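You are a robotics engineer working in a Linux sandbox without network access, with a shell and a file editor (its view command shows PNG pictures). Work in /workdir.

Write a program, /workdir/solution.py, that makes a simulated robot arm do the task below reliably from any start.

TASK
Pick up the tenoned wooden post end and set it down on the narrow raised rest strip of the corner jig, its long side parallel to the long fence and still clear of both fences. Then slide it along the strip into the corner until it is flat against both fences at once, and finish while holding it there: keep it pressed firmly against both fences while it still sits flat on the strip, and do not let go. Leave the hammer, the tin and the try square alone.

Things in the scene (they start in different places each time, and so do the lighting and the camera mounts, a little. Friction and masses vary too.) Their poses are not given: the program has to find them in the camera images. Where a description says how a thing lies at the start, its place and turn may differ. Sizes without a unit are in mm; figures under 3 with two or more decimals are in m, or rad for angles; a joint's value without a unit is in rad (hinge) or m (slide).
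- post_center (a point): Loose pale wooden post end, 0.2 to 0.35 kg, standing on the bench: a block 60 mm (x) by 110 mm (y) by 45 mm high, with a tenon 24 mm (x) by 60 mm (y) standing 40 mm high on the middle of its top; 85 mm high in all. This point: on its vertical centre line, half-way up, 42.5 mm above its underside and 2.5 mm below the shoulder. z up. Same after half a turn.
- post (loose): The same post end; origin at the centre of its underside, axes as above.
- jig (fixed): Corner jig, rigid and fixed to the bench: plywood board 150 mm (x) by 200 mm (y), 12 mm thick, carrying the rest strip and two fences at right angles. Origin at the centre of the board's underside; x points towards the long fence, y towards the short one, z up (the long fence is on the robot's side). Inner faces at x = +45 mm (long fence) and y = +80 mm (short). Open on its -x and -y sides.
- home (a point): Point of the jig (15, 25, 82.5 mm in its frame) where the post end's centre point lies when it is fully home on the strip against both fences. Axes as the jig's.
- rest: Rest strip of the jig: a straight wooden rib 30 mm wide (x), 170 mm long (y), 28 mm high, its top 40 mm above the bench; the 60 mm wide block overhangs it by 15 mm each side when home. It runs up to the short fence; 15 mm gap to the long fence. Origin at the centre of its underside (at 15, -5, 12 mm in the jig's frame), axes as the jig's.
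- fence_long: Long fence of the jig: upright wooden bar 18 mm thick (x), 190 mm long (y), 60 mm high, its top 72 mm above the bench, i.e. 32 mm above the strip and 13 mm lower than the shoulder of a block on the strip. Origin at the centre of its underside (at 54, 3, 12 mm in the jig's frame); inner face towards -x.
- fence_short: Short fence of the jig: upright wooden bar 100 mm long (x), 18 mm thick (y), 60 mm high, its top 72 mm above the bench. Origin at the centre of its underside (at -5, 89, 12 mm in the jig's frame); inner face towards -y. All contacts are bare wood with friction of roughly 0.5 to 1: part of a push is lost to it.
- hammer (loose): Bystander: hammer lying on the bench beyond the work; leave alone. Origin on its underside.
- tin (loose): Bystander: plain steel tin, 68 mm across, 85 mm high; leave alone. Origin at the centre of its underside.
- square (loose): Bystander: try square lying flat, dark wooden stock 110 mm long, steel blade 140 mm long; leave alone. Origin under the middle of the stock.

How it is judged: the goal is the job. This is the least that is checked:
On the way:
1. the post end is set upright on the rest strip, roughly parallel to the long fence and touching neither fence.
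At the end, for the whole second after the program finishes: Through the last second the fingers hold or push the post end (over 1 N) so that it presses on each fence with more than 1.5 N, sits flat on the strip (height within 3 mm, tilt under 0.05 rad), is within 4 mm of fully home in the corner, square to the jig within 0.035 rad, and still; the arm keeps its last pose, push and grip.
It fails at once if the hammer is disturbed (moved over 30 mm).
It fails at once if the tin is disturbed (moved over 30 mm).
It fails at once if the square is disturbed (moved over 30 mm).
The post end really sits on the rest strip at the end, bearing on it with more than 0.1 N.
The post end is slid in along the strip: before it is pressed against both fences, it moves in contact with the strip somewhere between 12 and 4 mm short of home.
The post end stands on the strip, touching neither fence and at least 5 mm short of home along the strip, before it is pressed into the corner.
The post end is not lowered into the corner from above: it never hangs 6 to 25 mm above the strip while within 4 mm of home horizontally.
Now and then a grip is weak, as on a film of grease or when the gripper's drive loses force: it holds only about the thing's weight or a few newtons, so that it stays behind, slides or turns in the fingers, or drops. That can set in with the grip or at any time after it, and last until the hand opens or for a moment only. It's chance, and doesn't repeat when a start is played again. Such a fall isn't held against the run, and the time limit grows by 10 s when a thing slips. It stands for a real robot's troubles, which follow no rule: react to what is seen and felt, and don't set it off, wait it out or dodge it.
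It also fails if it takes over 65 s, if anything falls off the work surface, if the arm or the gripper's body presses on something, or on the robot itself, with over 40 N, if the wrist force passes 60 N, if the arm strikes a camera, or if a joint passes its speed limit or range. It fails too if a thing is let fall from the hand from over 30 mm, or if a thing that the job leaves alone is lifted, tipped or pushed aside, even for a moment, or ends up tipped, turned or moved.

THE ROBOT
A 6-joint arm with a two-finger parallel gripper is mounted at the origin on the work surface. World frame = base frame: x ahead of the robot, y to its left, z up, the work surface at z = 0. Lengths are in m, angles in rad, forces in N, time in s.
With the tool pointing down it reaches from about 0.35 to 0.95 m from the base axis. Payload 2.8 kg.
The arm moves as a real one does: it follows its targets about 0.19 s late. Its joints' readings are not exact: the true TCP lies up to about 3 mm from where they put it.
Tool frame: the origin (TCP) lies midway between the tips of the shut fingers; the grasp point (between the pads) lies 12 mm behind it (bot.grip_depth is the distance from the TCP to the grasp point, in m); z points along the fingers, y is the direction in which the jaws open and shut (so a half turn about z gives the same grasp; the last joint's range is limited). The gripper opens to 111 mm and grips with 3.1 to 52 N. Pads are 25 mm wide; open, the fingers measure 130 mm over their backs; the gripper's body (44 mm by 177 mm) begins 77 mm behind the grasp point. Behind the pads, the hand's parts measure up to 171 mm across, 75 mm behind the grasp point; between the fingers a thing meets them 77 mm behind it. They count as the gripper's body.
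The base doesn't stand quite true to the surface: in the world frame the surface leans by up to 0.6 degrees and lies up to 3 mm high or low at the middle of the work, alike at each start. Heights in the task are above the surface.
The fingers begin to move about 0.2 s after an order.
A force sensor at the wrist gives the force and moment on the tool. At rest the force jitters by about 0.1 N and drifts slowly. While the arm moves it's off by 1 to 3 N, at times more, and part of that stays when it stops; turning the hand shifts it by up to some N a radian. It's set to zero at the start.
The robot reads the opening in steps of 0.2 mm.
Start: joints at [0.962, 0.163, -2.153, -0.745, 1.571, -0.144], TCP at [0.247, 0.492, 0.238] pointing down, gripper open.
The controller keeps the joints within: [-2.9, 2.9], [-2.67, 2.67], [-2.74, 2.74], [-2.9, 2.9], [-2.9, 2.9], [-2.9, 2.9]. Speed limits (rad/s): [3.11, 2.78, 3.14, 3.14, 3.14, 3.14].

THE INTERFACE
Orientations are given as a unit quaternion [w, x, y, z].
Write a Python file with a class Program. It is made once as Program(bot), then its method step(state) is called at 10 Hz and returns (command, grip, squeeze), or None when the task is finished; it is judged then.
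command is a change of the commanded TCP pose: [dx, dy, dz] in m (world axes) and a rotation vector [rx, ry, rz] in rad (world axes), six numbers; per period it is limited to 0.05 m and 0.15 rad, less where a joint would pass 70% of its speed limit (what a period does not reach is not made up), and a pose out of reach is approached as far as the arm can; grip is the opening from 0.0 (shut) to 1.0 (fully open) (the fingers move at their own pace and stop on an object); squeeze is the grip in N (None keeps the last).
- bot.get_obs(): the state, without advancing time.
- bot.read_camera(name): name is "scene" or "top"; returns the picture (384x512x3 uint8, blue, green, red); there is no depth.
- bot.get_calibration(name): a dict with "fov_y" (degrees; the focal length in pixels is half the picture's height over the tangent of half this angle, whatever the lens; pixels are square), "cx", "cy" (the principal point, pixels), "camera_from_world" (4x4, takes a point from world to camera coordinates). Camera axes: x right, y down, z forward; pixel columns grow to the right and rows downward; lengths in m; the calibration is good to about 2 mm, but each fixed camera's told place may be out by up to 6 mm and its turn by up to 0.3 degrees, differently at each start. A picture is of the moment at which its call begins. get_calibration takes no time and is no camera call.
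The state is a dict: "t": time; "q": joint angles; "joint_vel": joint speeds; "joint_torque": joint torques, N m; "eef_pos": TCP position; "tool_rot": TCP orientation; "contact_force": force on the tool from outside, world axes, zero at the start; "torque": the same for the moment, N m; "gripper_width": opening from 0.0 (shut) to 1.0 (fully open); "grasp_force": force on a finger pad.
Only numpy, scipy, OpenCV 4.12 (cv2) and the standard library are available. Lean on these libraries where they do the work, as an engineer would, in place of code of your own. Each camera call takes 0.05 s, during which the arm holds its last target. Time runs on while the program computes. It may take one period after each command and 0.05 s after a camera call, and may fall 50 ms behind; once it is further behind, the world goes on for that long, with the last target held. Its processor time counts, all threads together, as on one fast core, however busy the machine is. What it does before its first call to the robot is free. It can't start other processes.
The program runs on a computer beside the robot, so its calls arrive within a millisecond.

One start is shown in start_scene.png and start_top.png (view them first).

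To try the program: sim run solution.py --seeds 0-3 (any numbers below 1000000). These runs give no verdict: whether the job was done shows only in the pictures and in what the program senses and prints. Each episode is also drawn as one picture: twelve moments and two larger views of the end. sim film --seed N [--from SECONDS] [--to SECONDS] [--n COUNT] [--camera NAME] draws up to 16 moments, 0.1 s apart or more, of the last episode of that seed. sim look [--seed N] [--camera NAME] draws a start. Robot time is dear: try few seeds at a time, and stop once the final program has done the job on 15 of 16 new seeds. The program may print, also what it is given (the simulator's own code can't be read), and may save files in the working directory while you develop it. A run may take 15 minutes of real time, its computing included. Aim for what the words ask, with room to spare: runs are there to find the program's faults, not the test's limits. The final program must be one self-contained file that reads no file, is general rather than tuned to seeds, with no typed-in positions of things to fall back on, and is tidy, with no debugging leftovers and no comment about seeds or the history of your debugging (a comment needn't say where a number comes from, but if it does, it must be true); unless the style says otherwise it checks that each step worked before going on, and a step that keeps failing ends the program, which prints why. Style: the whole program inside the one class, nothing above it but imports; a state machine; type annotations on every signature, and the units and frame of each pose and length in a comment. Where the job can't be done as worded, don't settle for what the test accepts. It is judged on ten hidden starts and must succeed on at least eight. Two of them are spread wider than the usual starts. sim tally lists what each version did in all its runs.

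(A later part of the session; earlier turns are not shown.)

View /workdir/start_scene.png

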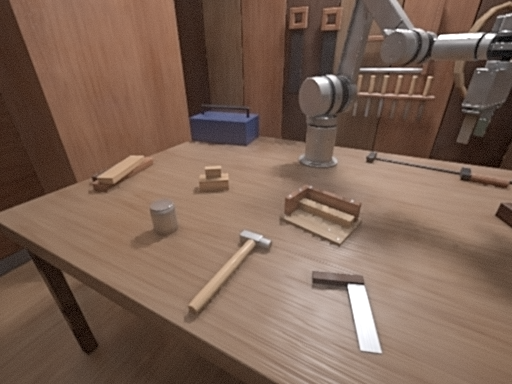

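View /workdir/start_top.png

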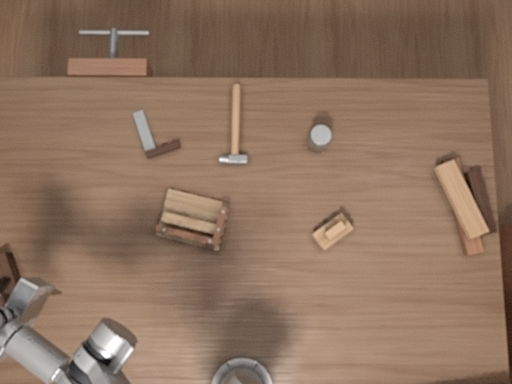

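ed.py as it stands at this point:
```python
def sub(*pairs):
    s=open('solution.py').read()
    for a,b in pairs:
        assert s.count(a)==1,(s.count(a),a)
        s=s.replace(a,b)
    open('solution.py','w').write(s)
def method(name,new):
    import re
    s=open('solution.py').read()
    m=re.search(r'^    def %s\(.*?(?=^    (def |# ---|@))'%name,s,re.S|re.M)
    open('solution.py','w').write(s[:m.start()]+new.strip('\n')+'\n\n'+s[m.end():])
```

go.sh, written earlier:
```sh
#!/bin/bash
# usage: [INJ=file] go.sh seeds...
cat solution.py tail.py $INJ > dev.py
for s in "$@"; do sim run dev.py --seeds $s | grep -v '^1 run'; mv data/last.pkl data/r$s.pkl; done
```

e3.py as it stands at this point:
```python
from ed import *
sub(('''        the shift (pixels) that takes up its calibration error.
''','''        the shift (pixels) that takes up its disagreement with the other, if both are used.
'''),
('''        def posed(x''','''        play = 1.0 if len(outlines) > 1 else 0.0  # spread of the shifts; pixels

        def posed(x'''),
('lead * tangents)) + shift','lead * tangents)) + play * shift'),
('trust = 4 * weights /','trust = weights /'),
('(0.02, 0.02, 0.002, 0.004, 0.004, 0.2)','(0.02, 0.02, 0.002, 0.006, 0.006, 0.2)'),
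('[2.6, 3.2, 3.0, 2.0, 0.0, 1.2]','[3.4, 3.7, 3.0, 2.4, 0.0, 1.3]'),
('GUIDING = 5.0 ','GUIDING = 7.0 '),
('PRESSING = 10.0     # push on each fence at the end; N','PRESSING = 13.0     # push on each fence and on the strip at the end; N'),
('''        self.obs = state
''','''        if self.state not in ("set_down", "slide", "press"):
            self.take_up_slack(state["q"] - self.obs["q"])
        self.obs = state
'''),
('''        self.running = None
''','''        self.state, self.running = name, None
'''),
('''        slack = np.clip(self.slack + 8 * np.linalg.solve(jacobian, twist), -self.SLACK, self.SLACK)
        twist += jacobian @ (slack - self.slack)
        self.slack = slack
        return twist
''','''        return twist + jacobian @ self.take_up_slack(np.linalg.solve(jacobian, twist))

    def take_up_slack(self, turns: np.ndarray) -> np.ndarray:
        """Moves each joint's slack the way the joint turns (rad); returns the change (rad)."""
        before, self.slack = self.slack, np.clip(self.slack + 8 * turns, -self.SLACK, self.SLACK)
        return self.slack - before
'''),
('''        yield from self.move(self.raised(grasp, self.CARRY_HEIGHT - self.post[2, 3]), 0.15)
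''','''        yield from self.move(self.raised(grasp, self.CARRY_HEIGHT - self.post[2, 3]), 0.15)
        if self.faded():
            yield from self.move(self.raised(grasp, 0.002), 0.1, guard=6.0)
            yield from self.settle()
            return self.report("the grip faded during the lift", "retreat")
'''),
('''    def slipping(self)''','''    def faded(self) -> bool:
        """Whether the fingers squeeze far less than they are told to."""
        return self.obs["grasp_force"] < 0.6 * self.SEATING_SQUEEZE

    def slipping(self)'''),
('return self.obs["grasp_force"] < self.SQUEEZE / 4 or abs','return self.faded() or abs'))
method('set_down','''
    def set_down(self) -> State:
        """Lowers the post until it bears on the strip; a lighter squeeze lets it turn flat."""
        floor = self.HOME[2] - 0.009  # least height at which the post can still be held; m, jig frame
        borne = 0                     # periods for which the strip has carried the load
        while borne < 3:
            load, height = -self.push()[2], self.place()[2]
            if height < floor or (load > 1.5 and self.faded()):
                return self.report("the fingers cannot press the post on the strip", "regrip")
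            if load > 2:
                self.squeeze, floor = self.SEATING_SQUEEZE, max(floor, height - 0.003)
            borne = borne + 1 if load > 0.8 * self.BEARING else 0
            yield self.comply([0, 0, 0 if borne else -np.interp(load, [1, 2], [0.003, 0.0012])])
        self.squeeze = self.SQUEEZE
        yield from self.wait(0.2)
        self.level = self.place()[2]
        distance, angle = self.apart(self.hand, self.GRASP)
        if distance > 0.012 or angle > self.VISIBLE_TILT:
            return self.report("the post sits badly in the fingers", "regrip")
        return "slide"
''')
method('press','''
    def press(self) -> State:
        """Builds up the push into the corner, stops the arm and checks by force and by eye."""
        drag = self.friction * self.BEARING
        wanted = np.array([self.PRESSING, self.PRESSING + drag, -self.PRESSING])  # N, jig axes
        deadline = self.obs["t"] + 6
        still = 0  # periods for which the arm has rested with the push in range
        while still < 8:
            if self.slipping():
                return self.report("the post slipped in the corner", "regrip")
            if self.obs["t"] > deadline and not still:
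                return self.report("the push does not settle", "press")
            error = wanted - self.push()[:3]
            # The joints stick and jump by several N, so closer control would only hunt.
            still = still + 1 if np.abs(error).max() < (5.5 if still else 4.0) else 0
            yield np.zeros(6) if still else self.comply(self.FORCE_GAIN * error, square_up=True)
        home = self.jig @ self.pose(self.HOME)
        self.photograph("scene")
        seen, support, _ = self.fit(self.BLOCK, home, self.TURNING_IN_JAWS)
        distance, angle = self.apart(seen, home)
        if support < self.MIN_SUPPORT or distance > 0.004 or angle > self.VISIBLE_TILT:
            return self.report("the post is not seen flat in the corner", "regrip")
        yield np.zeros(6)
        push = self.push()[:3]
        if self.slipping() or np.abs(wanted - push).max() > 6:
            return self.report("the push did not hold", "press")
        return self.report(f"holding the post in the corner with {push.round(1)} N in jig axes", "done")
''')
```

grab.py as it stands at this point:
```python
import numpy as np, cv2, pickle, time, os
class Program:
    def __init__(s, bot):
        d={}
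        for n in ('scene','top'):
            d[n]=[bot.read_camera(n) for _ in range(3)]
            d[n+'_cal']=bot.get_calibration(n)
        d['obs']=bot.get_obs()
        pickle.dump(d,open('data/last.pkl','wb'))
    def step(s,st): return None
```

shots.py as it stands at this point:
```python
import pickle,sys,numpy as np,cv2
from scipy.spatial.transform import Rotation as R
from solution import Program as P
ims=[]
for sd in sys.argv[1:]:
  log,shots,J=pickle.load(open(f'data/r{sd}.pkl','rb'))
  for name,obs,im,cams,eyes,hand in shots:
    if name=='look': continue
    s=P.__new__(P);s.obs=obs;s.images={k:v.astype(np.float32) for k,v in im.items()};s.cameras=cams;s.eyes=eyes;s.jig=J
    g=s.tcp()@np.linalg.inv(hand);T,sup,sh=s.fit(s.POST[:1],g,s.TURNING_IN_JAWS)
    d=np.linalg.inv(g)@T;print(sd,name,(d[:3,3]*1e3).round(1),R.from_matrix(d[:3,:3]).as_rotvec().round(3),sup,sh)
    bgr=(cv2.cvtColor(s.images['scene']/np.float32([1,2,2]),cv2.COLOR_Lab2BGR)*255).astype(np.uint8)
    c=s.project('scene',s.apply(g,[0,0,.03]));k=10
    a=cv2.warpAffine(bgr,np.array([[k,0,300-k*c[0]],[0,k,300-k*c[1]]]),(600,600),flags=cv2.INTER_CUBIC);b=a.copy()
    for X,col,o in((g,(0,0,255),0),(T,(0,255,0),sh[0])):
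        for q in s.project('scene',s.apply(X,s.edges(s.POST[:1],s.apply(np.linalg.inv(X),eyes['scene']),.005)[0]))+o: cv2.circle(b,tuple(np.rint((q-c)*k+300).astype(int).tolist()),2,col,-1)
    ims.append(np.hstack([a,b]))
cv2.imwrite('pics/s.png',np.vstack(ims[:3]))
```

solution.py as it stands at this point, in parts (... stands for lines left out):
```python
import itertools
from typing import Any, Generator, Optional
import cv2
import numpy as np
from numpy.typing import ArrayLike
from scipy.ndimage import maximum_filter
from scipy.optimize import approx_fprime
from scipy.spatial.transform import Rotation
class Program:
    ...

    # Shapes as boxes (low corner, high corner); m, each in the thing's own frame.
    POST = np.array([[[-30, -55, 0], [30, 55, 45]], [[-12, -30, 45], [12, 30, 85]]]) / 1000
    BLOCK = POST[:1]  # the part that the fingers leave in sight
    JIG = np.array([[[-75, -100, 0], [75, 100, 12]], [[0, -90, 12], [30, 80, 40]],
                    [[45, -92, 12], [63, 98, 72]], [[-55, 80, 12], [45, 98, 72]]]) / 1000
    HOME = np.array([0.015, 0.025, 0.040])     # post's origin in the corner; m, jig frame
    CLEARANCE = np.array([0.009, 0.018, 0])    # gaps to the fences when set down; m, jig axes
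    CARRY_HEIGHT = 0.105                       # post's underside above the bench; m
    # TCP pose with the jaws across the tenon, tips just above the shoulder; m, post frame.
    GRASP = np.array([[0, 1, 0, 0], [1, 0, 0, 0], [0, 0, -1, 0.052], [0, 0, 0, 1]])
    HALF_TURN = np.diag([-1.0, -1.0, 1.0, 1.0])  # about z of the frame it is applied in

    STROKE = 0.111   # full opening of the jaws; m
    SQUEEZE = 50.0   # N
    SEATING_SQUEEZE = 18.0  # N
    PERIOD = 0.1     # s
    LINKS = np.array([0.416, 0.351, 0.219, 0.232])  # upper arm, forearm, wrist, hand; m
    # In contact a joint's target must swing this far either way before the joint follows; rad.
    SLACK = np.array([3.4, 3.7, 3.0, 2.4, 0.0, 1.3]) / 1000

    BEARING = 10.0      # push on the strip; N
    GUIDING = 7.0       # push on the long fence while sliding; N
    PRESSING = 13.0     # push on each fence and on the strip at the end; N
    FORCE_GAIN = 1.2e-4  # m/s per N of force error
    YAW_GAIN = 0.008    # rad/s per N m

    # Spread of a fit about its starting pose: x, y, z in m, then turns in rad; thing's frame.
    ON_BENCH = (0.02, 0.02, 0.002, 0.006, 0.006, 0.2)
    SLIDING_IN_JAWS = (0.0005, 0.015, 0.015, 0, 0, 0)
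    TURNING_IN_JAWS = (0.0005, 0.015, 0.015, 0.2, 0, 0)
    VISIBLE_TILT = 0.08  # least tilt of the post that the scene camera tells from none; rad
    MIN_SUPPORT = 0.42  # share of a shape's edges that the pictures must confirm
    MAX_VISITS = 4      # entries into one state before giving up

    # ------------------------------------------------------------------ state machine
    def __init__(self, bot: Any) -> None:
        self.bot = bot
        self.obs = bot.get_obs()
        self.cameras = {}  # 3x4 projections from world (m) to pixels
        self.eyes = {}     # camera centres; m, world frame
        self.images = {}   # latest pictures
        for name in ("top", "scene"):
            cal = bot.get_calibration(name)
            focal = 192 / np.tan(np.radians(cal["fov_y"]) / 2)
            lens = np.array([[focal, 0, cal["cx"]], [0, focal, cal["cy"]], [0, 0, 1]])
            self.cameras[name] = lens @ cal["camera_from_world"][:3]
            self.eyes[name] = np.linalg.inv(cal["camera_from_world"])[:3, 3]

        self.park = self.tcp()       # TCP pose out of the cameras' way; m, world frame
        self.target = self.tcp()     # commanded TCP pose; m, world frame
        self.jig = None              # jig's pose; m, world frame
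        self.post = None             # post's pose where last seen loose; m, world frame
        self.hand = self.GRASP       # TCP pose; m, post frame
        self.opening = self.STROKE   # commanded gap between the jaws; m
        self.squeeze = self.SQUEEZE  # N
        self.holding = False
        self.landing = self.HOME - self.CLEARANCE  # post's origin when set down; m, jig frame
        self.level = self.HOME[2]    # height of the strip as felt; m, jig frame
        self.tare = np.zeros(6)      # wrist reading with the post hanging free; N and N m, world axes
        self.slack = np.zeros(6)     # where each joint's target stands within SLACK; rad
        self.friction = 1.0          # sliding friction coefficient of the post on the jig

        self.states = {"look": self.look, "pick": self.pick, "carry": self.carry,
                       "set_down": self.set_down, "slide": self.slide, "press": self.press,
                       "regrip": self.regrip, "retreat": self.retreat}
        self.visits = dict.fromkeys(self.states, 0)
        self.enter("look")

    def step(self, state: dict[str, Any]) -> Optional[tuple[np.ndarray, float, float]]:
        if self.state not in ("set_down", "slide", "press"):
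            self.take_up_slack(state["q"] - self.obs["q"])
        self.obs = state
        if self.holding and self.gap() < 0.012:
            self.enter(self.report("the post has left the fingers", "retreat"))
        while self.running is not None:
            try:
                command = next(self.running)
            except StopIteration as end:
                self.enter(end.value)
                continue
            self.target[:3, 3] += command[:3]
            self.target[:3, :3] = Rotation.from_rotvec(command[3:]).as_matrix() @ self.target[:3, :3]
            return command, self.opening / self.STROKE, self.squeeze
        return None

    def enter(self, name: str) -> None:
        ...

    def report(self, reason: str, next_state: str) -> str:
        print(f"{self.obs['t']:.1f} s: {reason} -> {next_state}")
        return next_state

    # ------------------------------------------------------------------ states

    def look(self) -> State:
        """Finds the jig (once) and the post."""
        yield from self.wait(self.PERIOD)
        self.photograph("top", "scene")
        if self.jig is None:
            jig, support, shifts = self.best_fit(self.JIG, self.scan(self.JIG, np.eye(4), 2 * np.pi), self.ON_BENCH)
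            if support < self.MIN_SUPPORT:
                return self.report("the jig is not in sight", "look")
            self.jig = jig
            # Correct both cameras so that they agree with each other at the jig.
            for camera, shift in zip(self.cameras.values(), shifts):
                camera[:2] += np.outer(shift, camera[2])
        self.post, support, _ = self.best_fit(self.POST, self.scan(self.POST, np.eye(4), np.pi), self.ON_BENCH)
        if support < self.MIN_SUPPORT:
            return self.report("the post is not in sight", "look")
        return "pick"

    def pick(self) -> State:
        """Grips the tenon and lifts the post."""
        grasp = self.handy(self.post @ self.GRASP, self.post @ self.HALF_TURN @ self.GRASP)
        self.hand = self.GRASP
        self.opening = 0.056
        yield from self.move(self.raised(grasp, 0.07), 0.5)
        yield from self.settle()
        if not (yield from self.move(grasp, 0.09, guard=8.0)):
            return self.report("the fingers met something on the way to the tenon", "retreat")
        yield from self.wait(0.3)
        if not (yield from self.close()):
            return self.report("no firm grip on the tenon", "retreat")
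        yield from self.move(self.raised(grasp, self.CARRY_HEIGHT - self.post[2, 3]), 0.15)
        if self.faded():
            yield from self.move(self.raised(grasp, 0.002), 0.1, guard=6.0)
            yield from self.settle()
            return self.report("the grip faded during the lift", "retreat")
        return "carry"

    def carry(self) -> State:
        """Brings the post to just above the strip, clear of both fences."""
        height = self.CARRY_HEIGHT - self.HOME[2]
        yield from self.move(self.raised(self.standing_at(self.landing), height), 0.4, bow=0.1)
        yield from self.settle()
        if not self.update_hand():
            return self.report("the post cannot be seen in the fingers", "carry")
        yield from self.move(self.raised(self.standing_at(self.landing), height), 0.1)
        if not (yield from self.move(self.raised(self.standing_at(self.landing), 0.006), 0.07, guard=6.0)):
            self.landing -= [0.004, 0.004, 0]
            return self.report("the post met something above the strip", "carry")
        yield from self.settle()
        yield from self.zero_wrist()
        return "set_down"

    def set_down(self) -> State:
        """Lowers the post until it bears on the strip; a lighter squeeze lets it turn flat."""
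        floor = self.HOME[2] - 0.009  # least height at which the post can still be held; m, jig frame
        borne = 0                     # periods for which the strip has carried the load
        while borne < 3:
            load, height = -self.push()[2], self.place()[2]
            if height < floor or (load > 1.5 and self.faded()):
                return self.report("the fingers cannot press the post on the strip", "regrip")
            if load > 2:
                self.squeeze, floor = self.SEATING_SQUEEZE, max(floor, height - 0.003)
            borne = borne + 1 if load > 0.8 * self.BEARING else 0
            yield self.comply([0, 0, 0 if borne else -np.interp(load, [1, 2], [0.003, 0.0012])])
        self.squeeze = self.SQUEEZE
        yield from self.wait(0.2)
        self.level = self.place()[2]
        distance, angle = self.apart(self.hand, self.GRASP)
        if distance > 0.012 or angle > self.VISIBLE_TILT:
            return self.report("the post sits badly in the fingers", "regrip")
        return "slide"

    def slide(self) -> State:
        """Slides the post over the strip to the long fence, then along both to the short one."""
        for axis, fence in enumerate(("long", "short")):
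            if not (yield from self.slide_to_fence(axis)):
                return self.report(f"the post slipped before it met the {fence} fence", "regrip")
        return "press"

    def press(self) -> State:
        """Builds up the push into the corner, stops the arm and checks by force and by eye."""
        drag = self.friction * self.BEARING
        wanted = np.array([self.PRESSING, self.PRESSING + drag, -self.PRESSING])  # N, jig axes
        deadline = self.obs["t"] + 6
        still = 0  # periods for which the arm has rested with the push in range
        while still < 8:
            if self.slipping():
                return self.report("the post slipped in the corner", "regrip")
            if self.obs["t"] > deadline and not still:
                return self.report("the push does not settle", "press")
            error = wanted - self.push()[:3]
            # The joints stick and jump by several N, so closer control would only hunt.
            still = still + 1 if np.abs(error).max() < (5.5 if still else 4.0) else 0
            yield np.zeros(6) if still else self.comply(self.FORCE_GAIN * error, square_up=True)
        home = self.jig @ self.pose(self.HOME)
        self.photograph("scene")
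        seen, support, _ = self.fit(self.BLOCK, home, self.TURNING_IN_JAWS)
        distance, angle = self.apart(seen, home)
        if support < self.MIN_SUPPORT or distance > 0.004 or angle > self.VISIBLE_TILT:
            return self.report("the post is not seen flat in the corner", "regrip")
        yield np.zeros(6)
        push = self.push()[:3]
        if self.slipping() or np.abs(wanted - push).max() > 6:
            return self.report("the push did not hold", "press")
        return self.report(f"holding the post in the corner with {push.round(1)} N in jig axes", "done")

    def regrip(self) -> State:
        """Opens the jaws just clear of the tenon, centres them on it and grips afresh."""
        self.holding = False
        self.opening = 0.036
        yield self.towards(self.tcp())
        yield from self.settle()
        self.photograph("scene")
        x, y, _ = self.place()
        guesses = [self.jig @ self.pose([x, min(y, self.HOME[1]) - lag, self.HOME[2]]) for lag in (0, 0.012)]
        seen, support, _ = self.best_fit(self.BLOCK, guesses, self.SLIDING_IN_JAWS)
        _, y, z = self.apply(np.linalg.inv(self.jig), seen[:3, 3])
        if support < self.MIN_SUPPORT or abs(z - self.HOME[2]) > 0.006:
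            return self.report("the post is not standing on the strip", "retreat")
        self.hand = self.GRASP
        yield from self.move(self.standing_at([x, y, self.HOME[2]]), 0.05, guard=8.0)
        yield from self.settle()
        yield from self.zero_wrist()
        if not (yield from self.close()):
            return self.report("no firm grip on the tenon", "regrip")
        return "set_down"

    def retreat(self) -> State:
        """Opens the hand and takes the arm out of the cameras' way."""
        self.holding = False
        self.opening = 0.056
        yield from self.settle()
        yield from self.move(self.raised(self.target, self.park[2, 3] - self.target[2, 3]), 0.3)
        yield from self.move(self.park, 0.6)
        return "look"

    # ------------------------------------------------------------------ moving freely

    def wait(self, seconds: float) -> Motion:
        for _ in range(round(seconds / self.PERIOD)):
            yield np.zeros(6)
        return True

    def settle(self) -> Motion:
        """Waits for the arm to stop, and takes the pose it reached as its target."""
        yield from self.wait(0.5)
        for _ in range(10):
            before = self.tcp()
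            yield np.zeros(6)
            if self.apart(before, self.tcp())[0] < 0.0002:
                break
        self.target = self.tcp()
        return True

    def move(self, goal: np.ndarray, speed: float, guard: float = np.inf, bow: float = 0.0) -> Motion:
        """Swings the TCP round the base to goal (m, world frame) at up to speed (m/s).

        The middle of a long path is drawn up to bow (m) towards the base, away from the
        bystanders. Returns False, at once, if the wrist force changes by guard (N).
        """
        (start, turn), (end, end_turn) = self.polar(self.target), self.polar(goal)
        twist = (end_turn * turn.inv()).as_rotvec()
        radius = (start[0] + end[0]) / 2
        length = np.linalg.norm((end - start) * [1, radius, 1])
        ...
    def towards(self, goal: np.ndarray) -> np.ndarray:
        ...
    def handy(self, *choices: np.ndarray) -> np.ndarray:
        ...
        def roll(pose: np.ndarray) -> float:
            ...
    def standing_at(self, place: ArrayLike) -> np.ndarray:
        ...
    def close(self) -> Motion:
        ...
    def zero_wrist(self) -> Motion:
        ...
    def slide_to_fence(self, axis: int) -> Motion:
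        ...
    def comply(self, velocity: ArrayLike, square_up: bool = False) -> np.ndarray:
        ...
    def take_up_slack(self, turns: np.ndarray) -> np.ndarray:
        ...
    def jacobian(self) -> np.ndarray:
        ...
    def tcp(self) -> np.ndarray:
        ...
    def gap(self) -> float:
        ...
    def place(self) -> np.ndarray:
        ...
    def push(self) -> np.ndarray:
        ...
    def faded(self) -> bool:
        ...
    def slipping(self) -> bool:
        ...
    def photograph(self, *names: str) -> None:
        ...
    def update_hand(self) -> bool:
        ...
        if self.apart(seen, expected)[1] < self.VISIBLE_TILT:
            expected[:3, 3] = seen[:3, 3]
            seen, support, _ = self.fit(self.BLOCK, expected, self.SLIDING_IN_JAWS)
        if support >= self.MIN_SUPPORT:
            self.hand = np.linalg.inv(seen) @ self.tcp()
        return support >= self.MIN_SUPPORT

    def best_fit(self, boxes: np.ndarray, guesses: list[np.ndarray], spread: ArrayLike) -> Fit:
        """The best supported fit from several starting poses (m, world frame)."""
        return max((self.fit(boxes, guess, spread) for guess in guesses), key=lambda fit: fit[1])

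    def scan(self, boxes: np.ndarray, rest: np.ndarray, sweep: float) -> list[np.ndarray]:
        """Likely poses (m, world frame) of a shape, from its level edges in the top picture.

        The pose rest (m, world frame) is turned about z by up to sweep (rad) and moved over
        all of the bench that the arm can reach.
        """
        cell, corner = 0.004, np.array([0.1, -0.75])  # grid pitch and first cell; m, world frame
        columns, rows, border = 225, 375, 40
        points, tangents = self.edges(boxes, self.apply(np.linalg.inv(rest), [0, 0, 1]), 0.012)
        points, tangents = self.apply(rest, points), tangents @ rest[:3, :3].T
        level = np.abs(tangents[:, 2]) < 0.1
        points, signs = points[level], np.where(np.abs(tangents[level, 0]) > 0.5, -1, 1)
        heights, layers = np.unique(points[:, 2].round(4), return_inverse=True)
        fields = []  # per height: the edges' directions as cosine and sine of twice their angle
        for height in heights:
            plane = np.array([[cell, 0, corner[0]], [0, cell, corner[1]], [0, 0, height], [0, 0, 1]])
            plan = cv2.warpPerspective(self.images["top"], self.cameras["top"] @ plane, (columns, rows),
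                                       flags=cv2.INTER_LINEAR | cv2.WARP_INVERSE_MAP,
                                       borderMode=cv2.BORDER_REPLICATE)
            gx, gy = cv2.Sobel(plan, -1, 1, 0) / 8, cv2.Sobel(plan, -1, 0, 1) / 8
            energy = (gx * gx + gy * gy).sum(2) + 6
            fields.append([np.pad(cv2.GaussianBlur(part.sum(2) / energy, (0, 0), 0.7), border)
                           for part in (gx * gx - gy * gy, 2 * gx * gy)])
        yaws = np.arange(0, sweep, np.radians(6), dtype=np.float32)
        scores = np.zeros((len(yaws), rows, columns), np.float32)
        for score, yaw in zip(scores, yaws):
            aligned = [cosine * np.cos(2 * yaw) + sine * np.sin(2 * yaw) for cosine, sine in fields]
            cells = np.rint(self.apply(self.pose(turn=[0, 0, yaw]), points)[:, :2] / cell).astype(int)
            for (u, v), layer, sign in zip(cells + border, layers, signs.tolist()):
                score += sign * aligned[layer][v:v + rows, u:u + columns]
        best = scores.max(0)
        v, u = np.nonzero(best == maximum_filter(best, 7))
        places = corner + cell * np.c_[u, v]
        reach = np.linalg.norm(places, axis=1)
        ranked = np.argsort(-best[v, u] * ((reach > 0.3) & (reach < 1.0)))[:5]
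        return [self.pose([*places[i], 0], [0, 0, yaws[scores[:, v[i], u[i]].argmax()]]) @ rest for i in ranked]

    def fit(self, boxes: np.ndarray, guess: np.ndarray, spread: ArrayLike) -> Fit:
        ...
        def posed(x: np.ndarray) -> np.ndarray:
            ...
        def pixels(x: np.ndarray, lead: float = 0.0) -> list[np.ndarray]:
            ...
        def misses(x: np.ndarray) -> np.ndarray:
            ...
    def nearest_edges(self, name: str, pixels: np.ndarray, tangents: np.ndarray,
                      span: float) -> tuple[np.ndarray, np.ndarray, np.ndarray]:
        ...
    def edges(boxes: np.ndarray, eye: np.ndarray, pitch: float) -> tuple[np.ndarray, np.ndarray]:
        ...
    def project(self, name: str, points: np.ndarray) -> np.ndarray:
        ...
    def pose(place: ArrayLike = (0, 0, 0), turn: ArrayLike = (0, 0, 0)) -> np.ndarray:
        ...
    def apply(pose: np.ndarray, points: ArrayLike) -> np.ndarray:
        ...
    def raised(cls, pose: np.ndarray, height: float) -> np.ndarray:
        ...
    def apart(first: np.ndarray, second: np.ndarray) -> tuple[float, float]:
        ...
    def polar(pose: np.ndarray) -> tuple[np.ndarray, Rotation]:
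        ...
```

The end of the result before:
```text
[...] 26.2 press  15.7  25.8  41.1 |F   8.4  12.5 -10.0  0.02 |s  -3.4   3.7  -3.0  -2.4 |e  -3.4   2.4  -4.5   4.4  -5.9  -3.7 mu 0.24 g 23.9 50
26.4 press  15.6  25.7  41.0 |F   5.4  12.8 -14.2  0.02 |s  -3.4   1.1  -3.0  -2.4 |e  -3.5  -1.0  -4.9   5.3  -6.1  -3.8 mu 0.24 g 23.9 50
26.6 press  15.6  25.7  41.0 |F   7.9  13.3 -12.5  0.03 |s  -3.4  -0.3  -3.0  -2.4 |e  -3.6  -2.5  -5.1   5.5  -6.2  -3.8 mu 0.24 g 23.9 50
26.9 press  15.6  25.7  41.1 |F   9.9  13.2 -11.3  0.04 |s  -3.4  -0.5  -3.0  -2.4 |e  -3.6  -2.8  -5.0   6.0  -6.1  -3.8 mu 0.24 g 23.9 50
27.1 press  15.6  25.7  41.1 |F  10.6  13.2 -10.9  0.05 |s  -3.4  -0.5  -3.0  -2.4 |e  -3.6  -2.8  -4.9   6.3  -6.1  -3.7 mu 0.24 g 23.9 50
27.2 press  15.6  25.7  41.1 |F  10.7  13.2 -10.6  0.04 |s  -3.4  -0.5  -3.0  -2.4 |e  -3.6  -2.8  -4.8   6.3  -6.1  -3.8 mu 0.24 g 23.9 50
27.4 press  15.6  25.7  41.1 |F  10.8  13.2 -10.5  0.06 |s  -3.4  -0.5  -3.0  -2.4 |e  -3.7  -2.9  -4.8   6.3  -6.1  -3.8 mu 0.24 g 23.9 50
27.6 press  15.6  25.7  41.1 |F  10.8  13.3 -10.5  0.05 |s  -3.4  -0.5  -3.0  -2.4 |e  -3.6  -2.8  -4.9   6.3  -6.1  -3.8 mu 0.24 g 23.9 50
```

```bash
cd /workdir; cat > e4.py <<'E'
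from ed import *
sub(('[3.4, 3.7, 3.0, 2.4, 0.0, 1.3]','[3.4, 3.2, 3.0, 2.2, 0.0, 1.3]'),
('BEARING = 10.0 ','BEARING = 14.0 '),
('push on each fence and on the strip at the end','push on each fence at the end'),
('self.PRESSING + drag, -self.PRESSING]','self.PRESSING + drag, -self.BEARING]'),
('not in ("set_down", "slide", "press")','not in ("slide", "press")'),
('''            yield self.comply([0, 0, 0 if borne else -np.interp(load, [1, 2], [0.003, 0.0012])])
''','''            speed = 0.0 if borne else np.interp(load, [1, 2], [0.003, 0.0012])  # m/s
            yield self.towards(self.raised(self.target, -speed * self.PERIOD))
'''),
('[0.009, 0.018, 0]','[0.010, 0.018, 0]'),
('''        yield from self.move(self.standing_at([x, y, self.HOME[2]]), 0.05, guard=8.0)
''','''        grasp = self.standing_at([x, y, self.HOME[2]])
        yield from self.move(self.raised(grasp, 0.006), 0.05, guard=8.0)
        yield from self.move(grasp, 0.02, guard=8.0)
'''))
E
python3 e4.py
cat > inj_drop.py <<'E'
    fired=None
    def inject(s,r):
        if s.fired is None and s.name=='carry' and np.linalg.norm((s.place()-s.landing)[:2])<DIST: s.fired=s.obs['t'];print('   drop at',s.place())
        if s.fired and s.obs['t']<s.fired+.45: return r[0],.0255/.111,r[2]
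        if s.fired and s.name in('pick','look') and s.shots[-1][1]['t']>s.fired:
            pickle.dump((s.log,s.shots,s.jig),open('data/last.pkl','wb'));return None
        return r
E
i=0; for c in "0 0.004" "0 0.06" "2 0.13" "5 0.05" "9 0.12" "10 0.09"; do set -- $c; (cat inj_drop.py; echo "DIST=$2") > inj.py; INJ=inj.py ./go.sh $1 | grep -v fit; cp data/r$1.pkl data/d$i.pkl; i=$((i+1)); done
cat > drops.py <<'E'
import pickle,sys,numpy as np,cv2,glob
from solution import Program as P
ims=[]
for f in sorted(glob.glob('data/d?.pkl')):
    log,shots,J=pickle.load(open(f,'rb'));name,obs,im,cams,eyes,hand=shots[-1];s=P.__new__(P);s.cameras=cams;col=[]
    for n in('top','scene'):
        if n not in im: col.append(np.zeros((320,320,3),np.uint8));continue
        bgr=(cv2.cvtColor(im[n].astype(np.float32)/np.float32([.5,2,2]),cv2.COLOR_Lab2BGR)*255).astype(np.uint8)
        c=s.project(n,s.apply(J,[0,0,.04]));k=2.6
        col.append(cv2.warpAffine(bgr,np.array([[k,0,160-k*c[0]],[0,k,160-k*c[1]]]),(320,320),flags=cv2.INTER_CUBIC))
    ims.append(np.vstack(col))
cv2.imwrite('pics/s.png',np.hstack(ims))
E
python3 drops.py
```

View /workdir/pics/s.png

```text
seed 0: ran (15.25 s, 0.75 s of it while the program computed)
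  peaks (forces smoothed over 0.04 s; joint_speed as a share of its limit): {'wrist_N': 2.9, 'joint_speed': 0.33}
  printed:
      [0.0 look]
      [0.1 pick]
      [7.8 carry]
       drop at [0.00396937 0.0090108  0.10640613]
    11.1 s: the post cannot be seen in the fingers -> carry
      [11.1 carry]
    11.7 s: the post has left the fingers -> retreat
      [11.7 retreat]
      [13.9 look]
seed 0 drawn, picture: /workdir/pics/film_24_0.png
seed 0: ran (14.66 s, 0.76 s of it while the program computed)
  peaks (forces smoothed over 0.04 s; joint_speed as a share of its limit): {'wrist_N': 2.9, 'joint_speed': 0.33}
  printed:
      [0.0 look]
      [0.1 pick]
      [7.7 carry]
       drop at [0.00530465 0.06019666 0.10863182]
    10.8 s: the post has left the fingers -> retreat
      [10.8 retreat]
      [12.9 look]
    13.0 s: the post is not in sight -> look
      [13.0 look]
seed 0 drawn, picture: /workdir/pics/film_25_0.png
seed 2: ran (12.66 s, 0.86 s of it while the program computed)
  peaks (forces smoothed over 0.04 s; joint_speed as a share of its limit): {'wrist_N': 3.33, 'joint_speed': 0.33}
  printed:
      [0.0 look]
      [0.1 pick]
      [7.1 carry]
       drop at [-0.03118718  0.1144594   0.10896309]
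    9.1 s: the post has left the fingers -> retreat
      [9.1 retreat]
      [10.9 look]
    11.0 s: the post is not in sight -> look
      [11.0 look]
seed 2 drawn, picture: /workdir/pics/film_26_2.png
seed 5: ran (15.64 s, 0.74 s of it while the program computed)
  peaks (forces smoothed over 0.04 s; joint_speed as a share of its limit): {'wrist_N': 3.65, 'joint_speed': 0.24}
  printed:
      [0.0 look]
      [0.1 pick]
      [6.2 carry]
       drop at [ 0.01917548 -0.03105544  0.10813283]
    9.4 s: the post has left the fingers -> retreat
      [9.4 retreat]
      [13.9 look]
    14.0 s: the post is not in sight -> look
      [14.0 look]
seed 5 drawn, picture: /workdir/pics/film_27_5.png
seed 9: ran (14.63 s, 0.83 s of it while the program computed)
  peaks (forces smoothed over 0.04 s; joint_speed as a share of its limit): {'wrist_N': 6.06, 'joint_speed': 0.27}
  printed:
      [0.0 look]
      [0.1 pick]
      [6.8 carry]
       drop at [-0.00471135 -0.10891207  0.1053834 ]
    9.0 s: the post has left the fingers -> retreat
      [9.0 retreat]
      [12.9 look]
    13.0 s: the post is not in sight -> look
      [13.0 look]
seed 9 drawn, picture: /workdir/pics/film_28_9.png
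seed 10: ran (14.34 s, 0.84 s of it while the program computed)
  peaks (forces smoothed over 0.04 s; joint_speed as a share of its limit): {'wrist_N': 4.48, 'joint_speed': 0.31}
  printed:
      [0.0 look]
      [0.1 pick]
      [7.9 carry]
       drop at [0.01630191 0.08824224 0.10920438]
    10.2 s: the post has left the fingers -> retreat
      [10.2 retreat]
      [12.6 look]
    12.7 s: the post is not in sight -> look
      [12.7 look]
seed 10 drawn, picture: /workdir/pics/film_29_10.png
```

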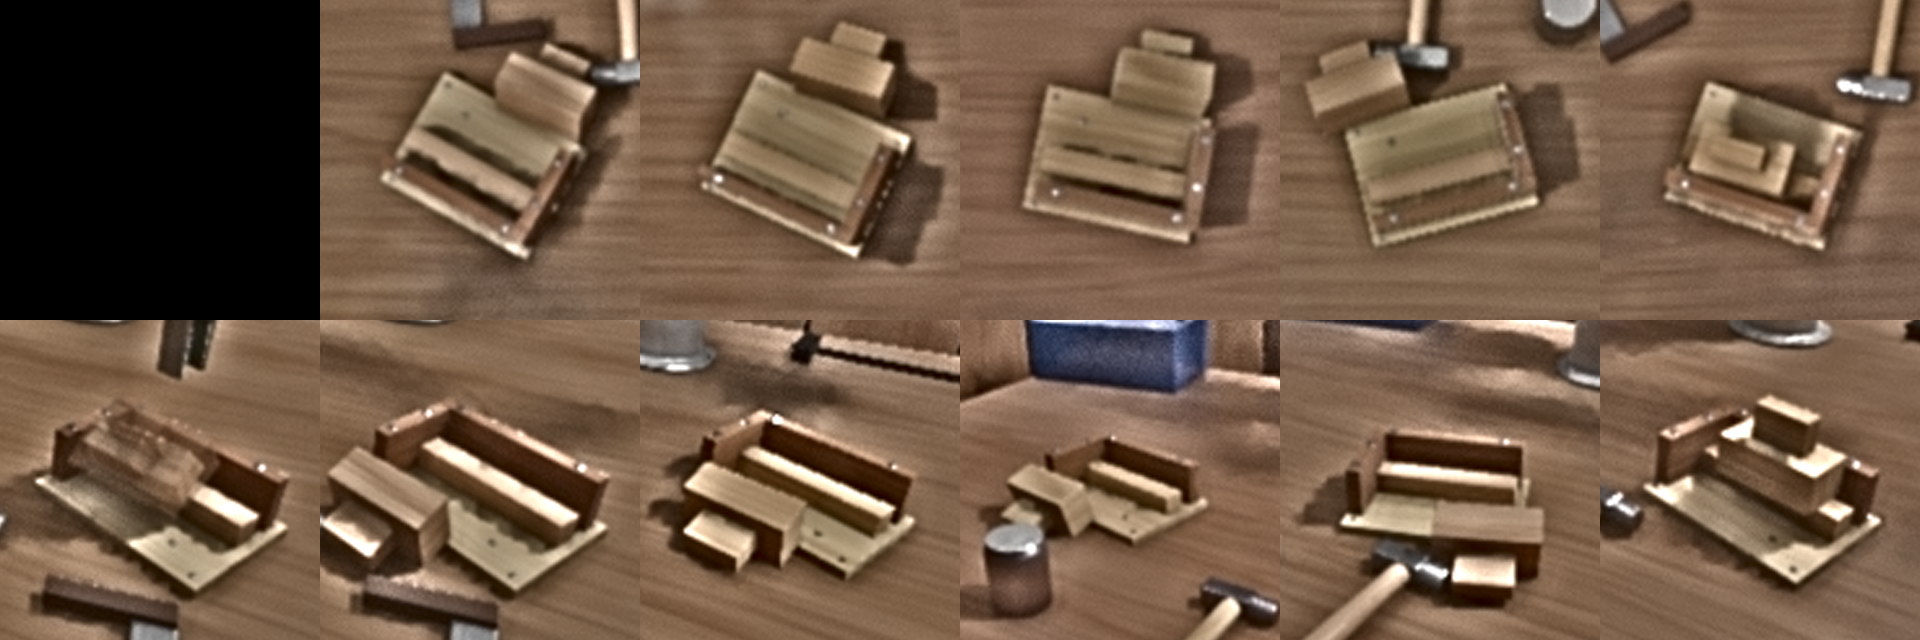

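```bash
cd /workdir; cat > e5.py <<'E'
from ed import *
method('look','''
    def look(self) -> State:
        """Finds the jig (once) and the post."""
        yield from self.wait(self.PERIOD)
        self.photograph("top", "scene")
        if self.jig is None:
            jig, support, shifts = self.find(self.JIG, np.eye(4), self.ON_BENCH)
            if support < self.MIN_SUPPORT:
                return self.report("the jig is not in sight", "look")
            self.jig = jig
            # Correct both cameras so that they agree with each other at the jig.
            for camera, shift in zip(self.cameras.values(), shifts):
                camera[:2] += np.outer(shift, camera[2])
        post, support = self.find_post()
        if support < self.MIN_SUPPORT:
            return self.report("the post is not in sight", "look")
        if self.post is None:
            self.free_spot = post[:3, 3]
        self.post = post
        return "pick" if post[2, 2] > 0.75 else "stand_up"
''')
method('pick','''
    def pick(self) -> State:
        """Grips the tenon and lifts the post."""
        grasp = self.handy(self.post @ self.GRASP, self.post @ self.GRASP @ self.HALF_TURN)
        self.hand = self.GRASP
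        if not (yield from self.take(grasp, self.TENON[0], 0.016)):
            return self.report("no firm grip on the tenon", "retreat")
        if np.linalg.norm(self.place() - self.HOME) < 0.012:  # leave the corner along the strip
            yield from self.move(self.raised(self.standing_at(self.landing), 0.002), 0.02, guard=20.0)
        start = self.target.copy()
        yield from self.move(self.raised(start, self.CARRY_HEIGHT - self.place()[2]), 0.15, guard=25.0)
        if self.faded():
            yield from self.move(self.raised(start, 0.002), 0.1, guard=6.0)
            yield from self.settle()
            return self.report("the grip faded during the lift", "retreat")
        return "carry"
''')
method('carry','''
    def carry(self) -> State:
        """Brings the post to just above the strip, clear of both fences."""
        height = self.CARRY_HEIGHT - self.HOME[2]  # above the strip; m
        yield from self.move(self.raised(self.standing_at(self.landing), height), 0.4, bow=0.1)
        yield from self.settle()
        if not self.update_hand():
            self.report("the post is not seen between the fingers, so touch must guide it", "carry")
        yield from self.move(self.raised(self.standing_at(self.landing), height), 0.1)
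        if not (yield from self.move(self.raised(self.standing_at(self.landing), 0.007), 0.06, guard=6.0)):
            self.landing -= [0.004, 0.004, 0]
            return self.report("the post met something above the strip", "carry")
        yield from self.settle()
        yield from self.zero_wrist()
        return "set_down"
''')
method('slide','''
    def slide(self) -> State:
        """Slides the post over the strip to the long fence, then along both to the short one."""
        if not (yield from self.slide_to_fence(0)):
            return self.recover("the post did not reach the long fence")
        if self.place()[0] - self.landing[0] < 0.001:
            self.landing -= [0.004, 0, 0]
            return self.report("the post was set down against the long fence", "carry")
        if not (yield from self.slide_to_fence(1)):
            return self.recover("the post did not reach the short fence")
        return "press"
''')
method('retreat','''
    def retreat(self) -> State:
        """Opens the hand and takes the arm out of the cameras' way."""
        self.holding = False
        self.opening = max(self.opening, self.gap() + 0.02)
        yield from self.settle()
        yield from self.move(self.raised(self.target, self.park[2, 3] - self.target[2, 3]), 0.3)
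        yield from self.move(self.park, 0.7)
        return "look"

    def stand_up(self) -> State:
        """Takes a fallen post aslant by its tenon and stands it where it was first found."""
        slant, lean = np.radians([65, 15])  # of the hand from the post's axis; of the post when put down
        tips = self.pose([0, 0, self.bot.grip_depth])
        hands = [self.pose([0, 0, 0.069], [0, 0, quarter * np.pi / 2]) @ self.pose(turn=[0, np.pi - slant, 0]) @ tips
                 for quarter in range(4)]  # TCP poses; m, post frame
        quarter = int(np.argmin([(self.post @ hand)[2, 2] for hand in hands]))
        grasp = self.handy(self.post @ hands[quarter], self.post @ hands[quarter] @ self.HALF_TURN)
        if not (yield from self.take(grasp, self.TENON[1 - quarter % 2], 0.009)):
            return self.report("no firm grip on the fallen post", "retreat")
        yield from self.move(self.raised(grasp, 0.19 - grasp[2, 3]), 0.2, guard=25.0)
        # The hand leans sideways as seen from the base, which keeps the wrist high.
        held = self.pose(turn=[0, lean, 0]) @ self.pose(turn=[0, 0, -quarter * np.pi / 2])
        held = self.raised(held, self.BLOCK[0, 1, quarter % 2] * np.sin(lean)) @ np.linalg.inv(self.post) @ grasp
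        bearing = np.arctan2(self.free_spot[1], self.free_spot[0])
        goal = self.handy(*(self.pose(self.free_spot, [0, 0, bearing + side * np.pi / 2]) @ held for side in (-1, 1)))
        yield from self.move(self.raised(goal, self.CARRY_HEIGHT), 0.4)
        yield from self.move(self.raised(goal, 0.012), 0.15, guard=8.0)
        yield from self.settle()
        yield from self.move(self.raised(goal, -0.006), 0.015, guard=2.5)
        return self.report("the fallen post is put back on its base", "retreat")
''')
method('close','''
    def take(self, grasp: np.ndarray, width: float, room: float) -> Motion:
        """Grips a part width (m) across at grasp (m, world frame), nearing it with room (m) a side."""
        self.opening = width + 2 * room
        ready = grasp @ self.pose([0, 0, -0.07])
        yield from self.move(self.raised(ready, max(0.0, 0.12 - ready[2, 3])), 0.55)
        yield from self.move(ready, 0.1)
        yield from self.settle()
        if not (yield from self.move(grasp, 0.08, guard=6.0)):
            return False
        yield from self.wait(0.3)
        return (yield from self.close(width))

    def close(self, width: float) -> Motion:
        """Shuts the jaws; returns whether they firmly hold something width (m) across."""
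        self.opening, self.squeeze = 0.0, self.SQUEEZE
        yield from self.wait(0.8)
        self.holding = abs(self.gap() - width) < 0.003 and not self.faded()
        return self.holding
''')
sub(('''    def best_fit(self''','''    def find_post(self) -> tuple[np.ndarray, float]:
        """The loose post's pose (m, world frame) and its support; once handled, it may lie anyhow."""
        post, support, _ = self.find(self.POST, np.eye(4), self.ON_BENCH)
        if self.post is None:
            return post, support
        rests = (self.pose([0, 0, 0.04]), self.pose([0, 0, 0.035], [0, np.pi / 2, 0]),
                 self.pose([0, 0, 0.06], [np.pi / 2, 0, 0]))  # on the strip, a side, an end; m, world frame
        other, other_support, _ = max((self.find(self.POST, rest, self.ANYHOW) for rest in rests),
                                      key=lambda fit: fit[1])
        other, other_support, _ = self.fit(self.POST, other, self.ANYHOW)
        return (other, other_support) if other_support > support + 0.05 else (post, support)

    def find(self, boxes: np.ndarray, rest: np.ndarray, spread: ArrayLike) -> Fit:
        """The best fit of a shape that lies as in rest (m, world frame) anywhere on the bench."""
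        return self.best_fit(boxes, self.scan(boxes, rest), spread)

    def best_fit(self'''),
('rest: np.ndarray, sweep: float)','rest: np.ndarray)'),
('''is turned about z by up to sweep (rad) and moved over
        all of the bench that the arm can reach.''','''is turned about z and moved over all of the bench
        that the arm can reach.'''),
('np.arange(0, sweep,','np.arange(0, 2 * np.pi,'),
('(yield from self.close())','(yield from self.close(self.TENON[0]))'),
('''    JIG = np''','''    TENON = POST[1, 1] - POST[1, 0]  # its size; m, post axes
    JIG = np'''),
('''    SLIDING_IN_JAWS =''','''    ANYHOW = (0.02, 0.02, 0.02, 0.2, 0.2, 0.2)
    SLIDING_IN_JAWS ='''),
('''        self.hand = self.GRASP       #''','''        self.free_spot = None        # where the post was first found; m, world frame
        self.hand = self.GRASP       #'''),
('''        return next_state
''','''        return next_state

    def recover(self, reason: str) -> str:
        """After a fault on the strip, a post that has risen is seated again, any other gripped anew."""
        return self.report(reason, "set_down" if self.place()[2] > self.level + 0.001 else "regrip")
'''),
('''self.report("the post slipped in the corner", "regrip")''','''self.recover("the post slipped in the corner")'''),
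)
E
python3 e5.py; cat > drops2.py <<'E'
import pickle,sys,numpy as np,cv2,glob,time
from solution import Program as P
np.set_printoptions(precision=3,suppress=True)
ims=[]
for f in sys.argv[1:]:
    log,shots,J=pickle.load(open(f,'rb'));name,obs,im,cams,eyes,hand=[x for x in shots if x[0]=='look'][1];s=P.__new__(P);s.cameras=cams;s.eyes=eyes;s.post=1;col=[]
    s.images={k:v.astype(np.float32) for k,v in im.items()};s.jig=J
    t=time.process_time();T,sup=s.find_post();L=np.linalg.inv(J)@T;print(f,sup,L[:3,3],T[2,:3],time.process_time()-t)
    for n in('top','scene'):
        bgr=(cv2.cvtColor(im[n].astype(np.float32)/np.float32([.5,2,2]),cv2.COLOR_Lab2BGR)*255).astype(np.uint8)
        c=s.project(n,s.apply(J,[-.04,0,.04]));k=3.2
        b=cv2.warpAffine(bgr,np.array([[k,0,190-k*c[0]],[0,k,190-k*c[1]]]),(380,380),flags=cv2.INTER_CUBIC)
        for q in s.project(n,s.apply(T,s.edges(s.POST,s.apply(np.linalg.inv(T),eyes[n]),.008)[0])): cv2.circle(b,tuple(np.rint((q-c)*k+190).astype(int).tolist()),1,(0,255,0),-1)
        col.append(b)
    ims.append(np.vstack(col))
cv2.imwrite('pics/s.png',np.hstack(ims))
E
OMP_NUM_THREADS=1 python3 drops2.py data/d[1-5].pkl
```

View /workdir/pics/s.png

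```text
data/d1.pkl 0.4718736523989445 [0.075 0.041 0.035] [-1.     0.022  0.007] 0.739984005
data/d2.pkl 0.655662091899269 [-0.083  0.007  0.042] [-0.947  0.013 -0.321] 0.706857002
data/d3.pkl 0.4808651925557617 [ 0.073 -0.043  0.027] [-0.995 -0.009  0.101] 0.7151868960000001
data/d4.pkl 0.44829527006863074 [0.076 0.047 0.024] [-0.996 -0.006  0.088] 0.7267938799999998
data/d5.pkl 0.6020971332056458 [ 0.01  -0.011  0.039] [ 0.009 -0.004  1.   ] 0.7266802399999999
```

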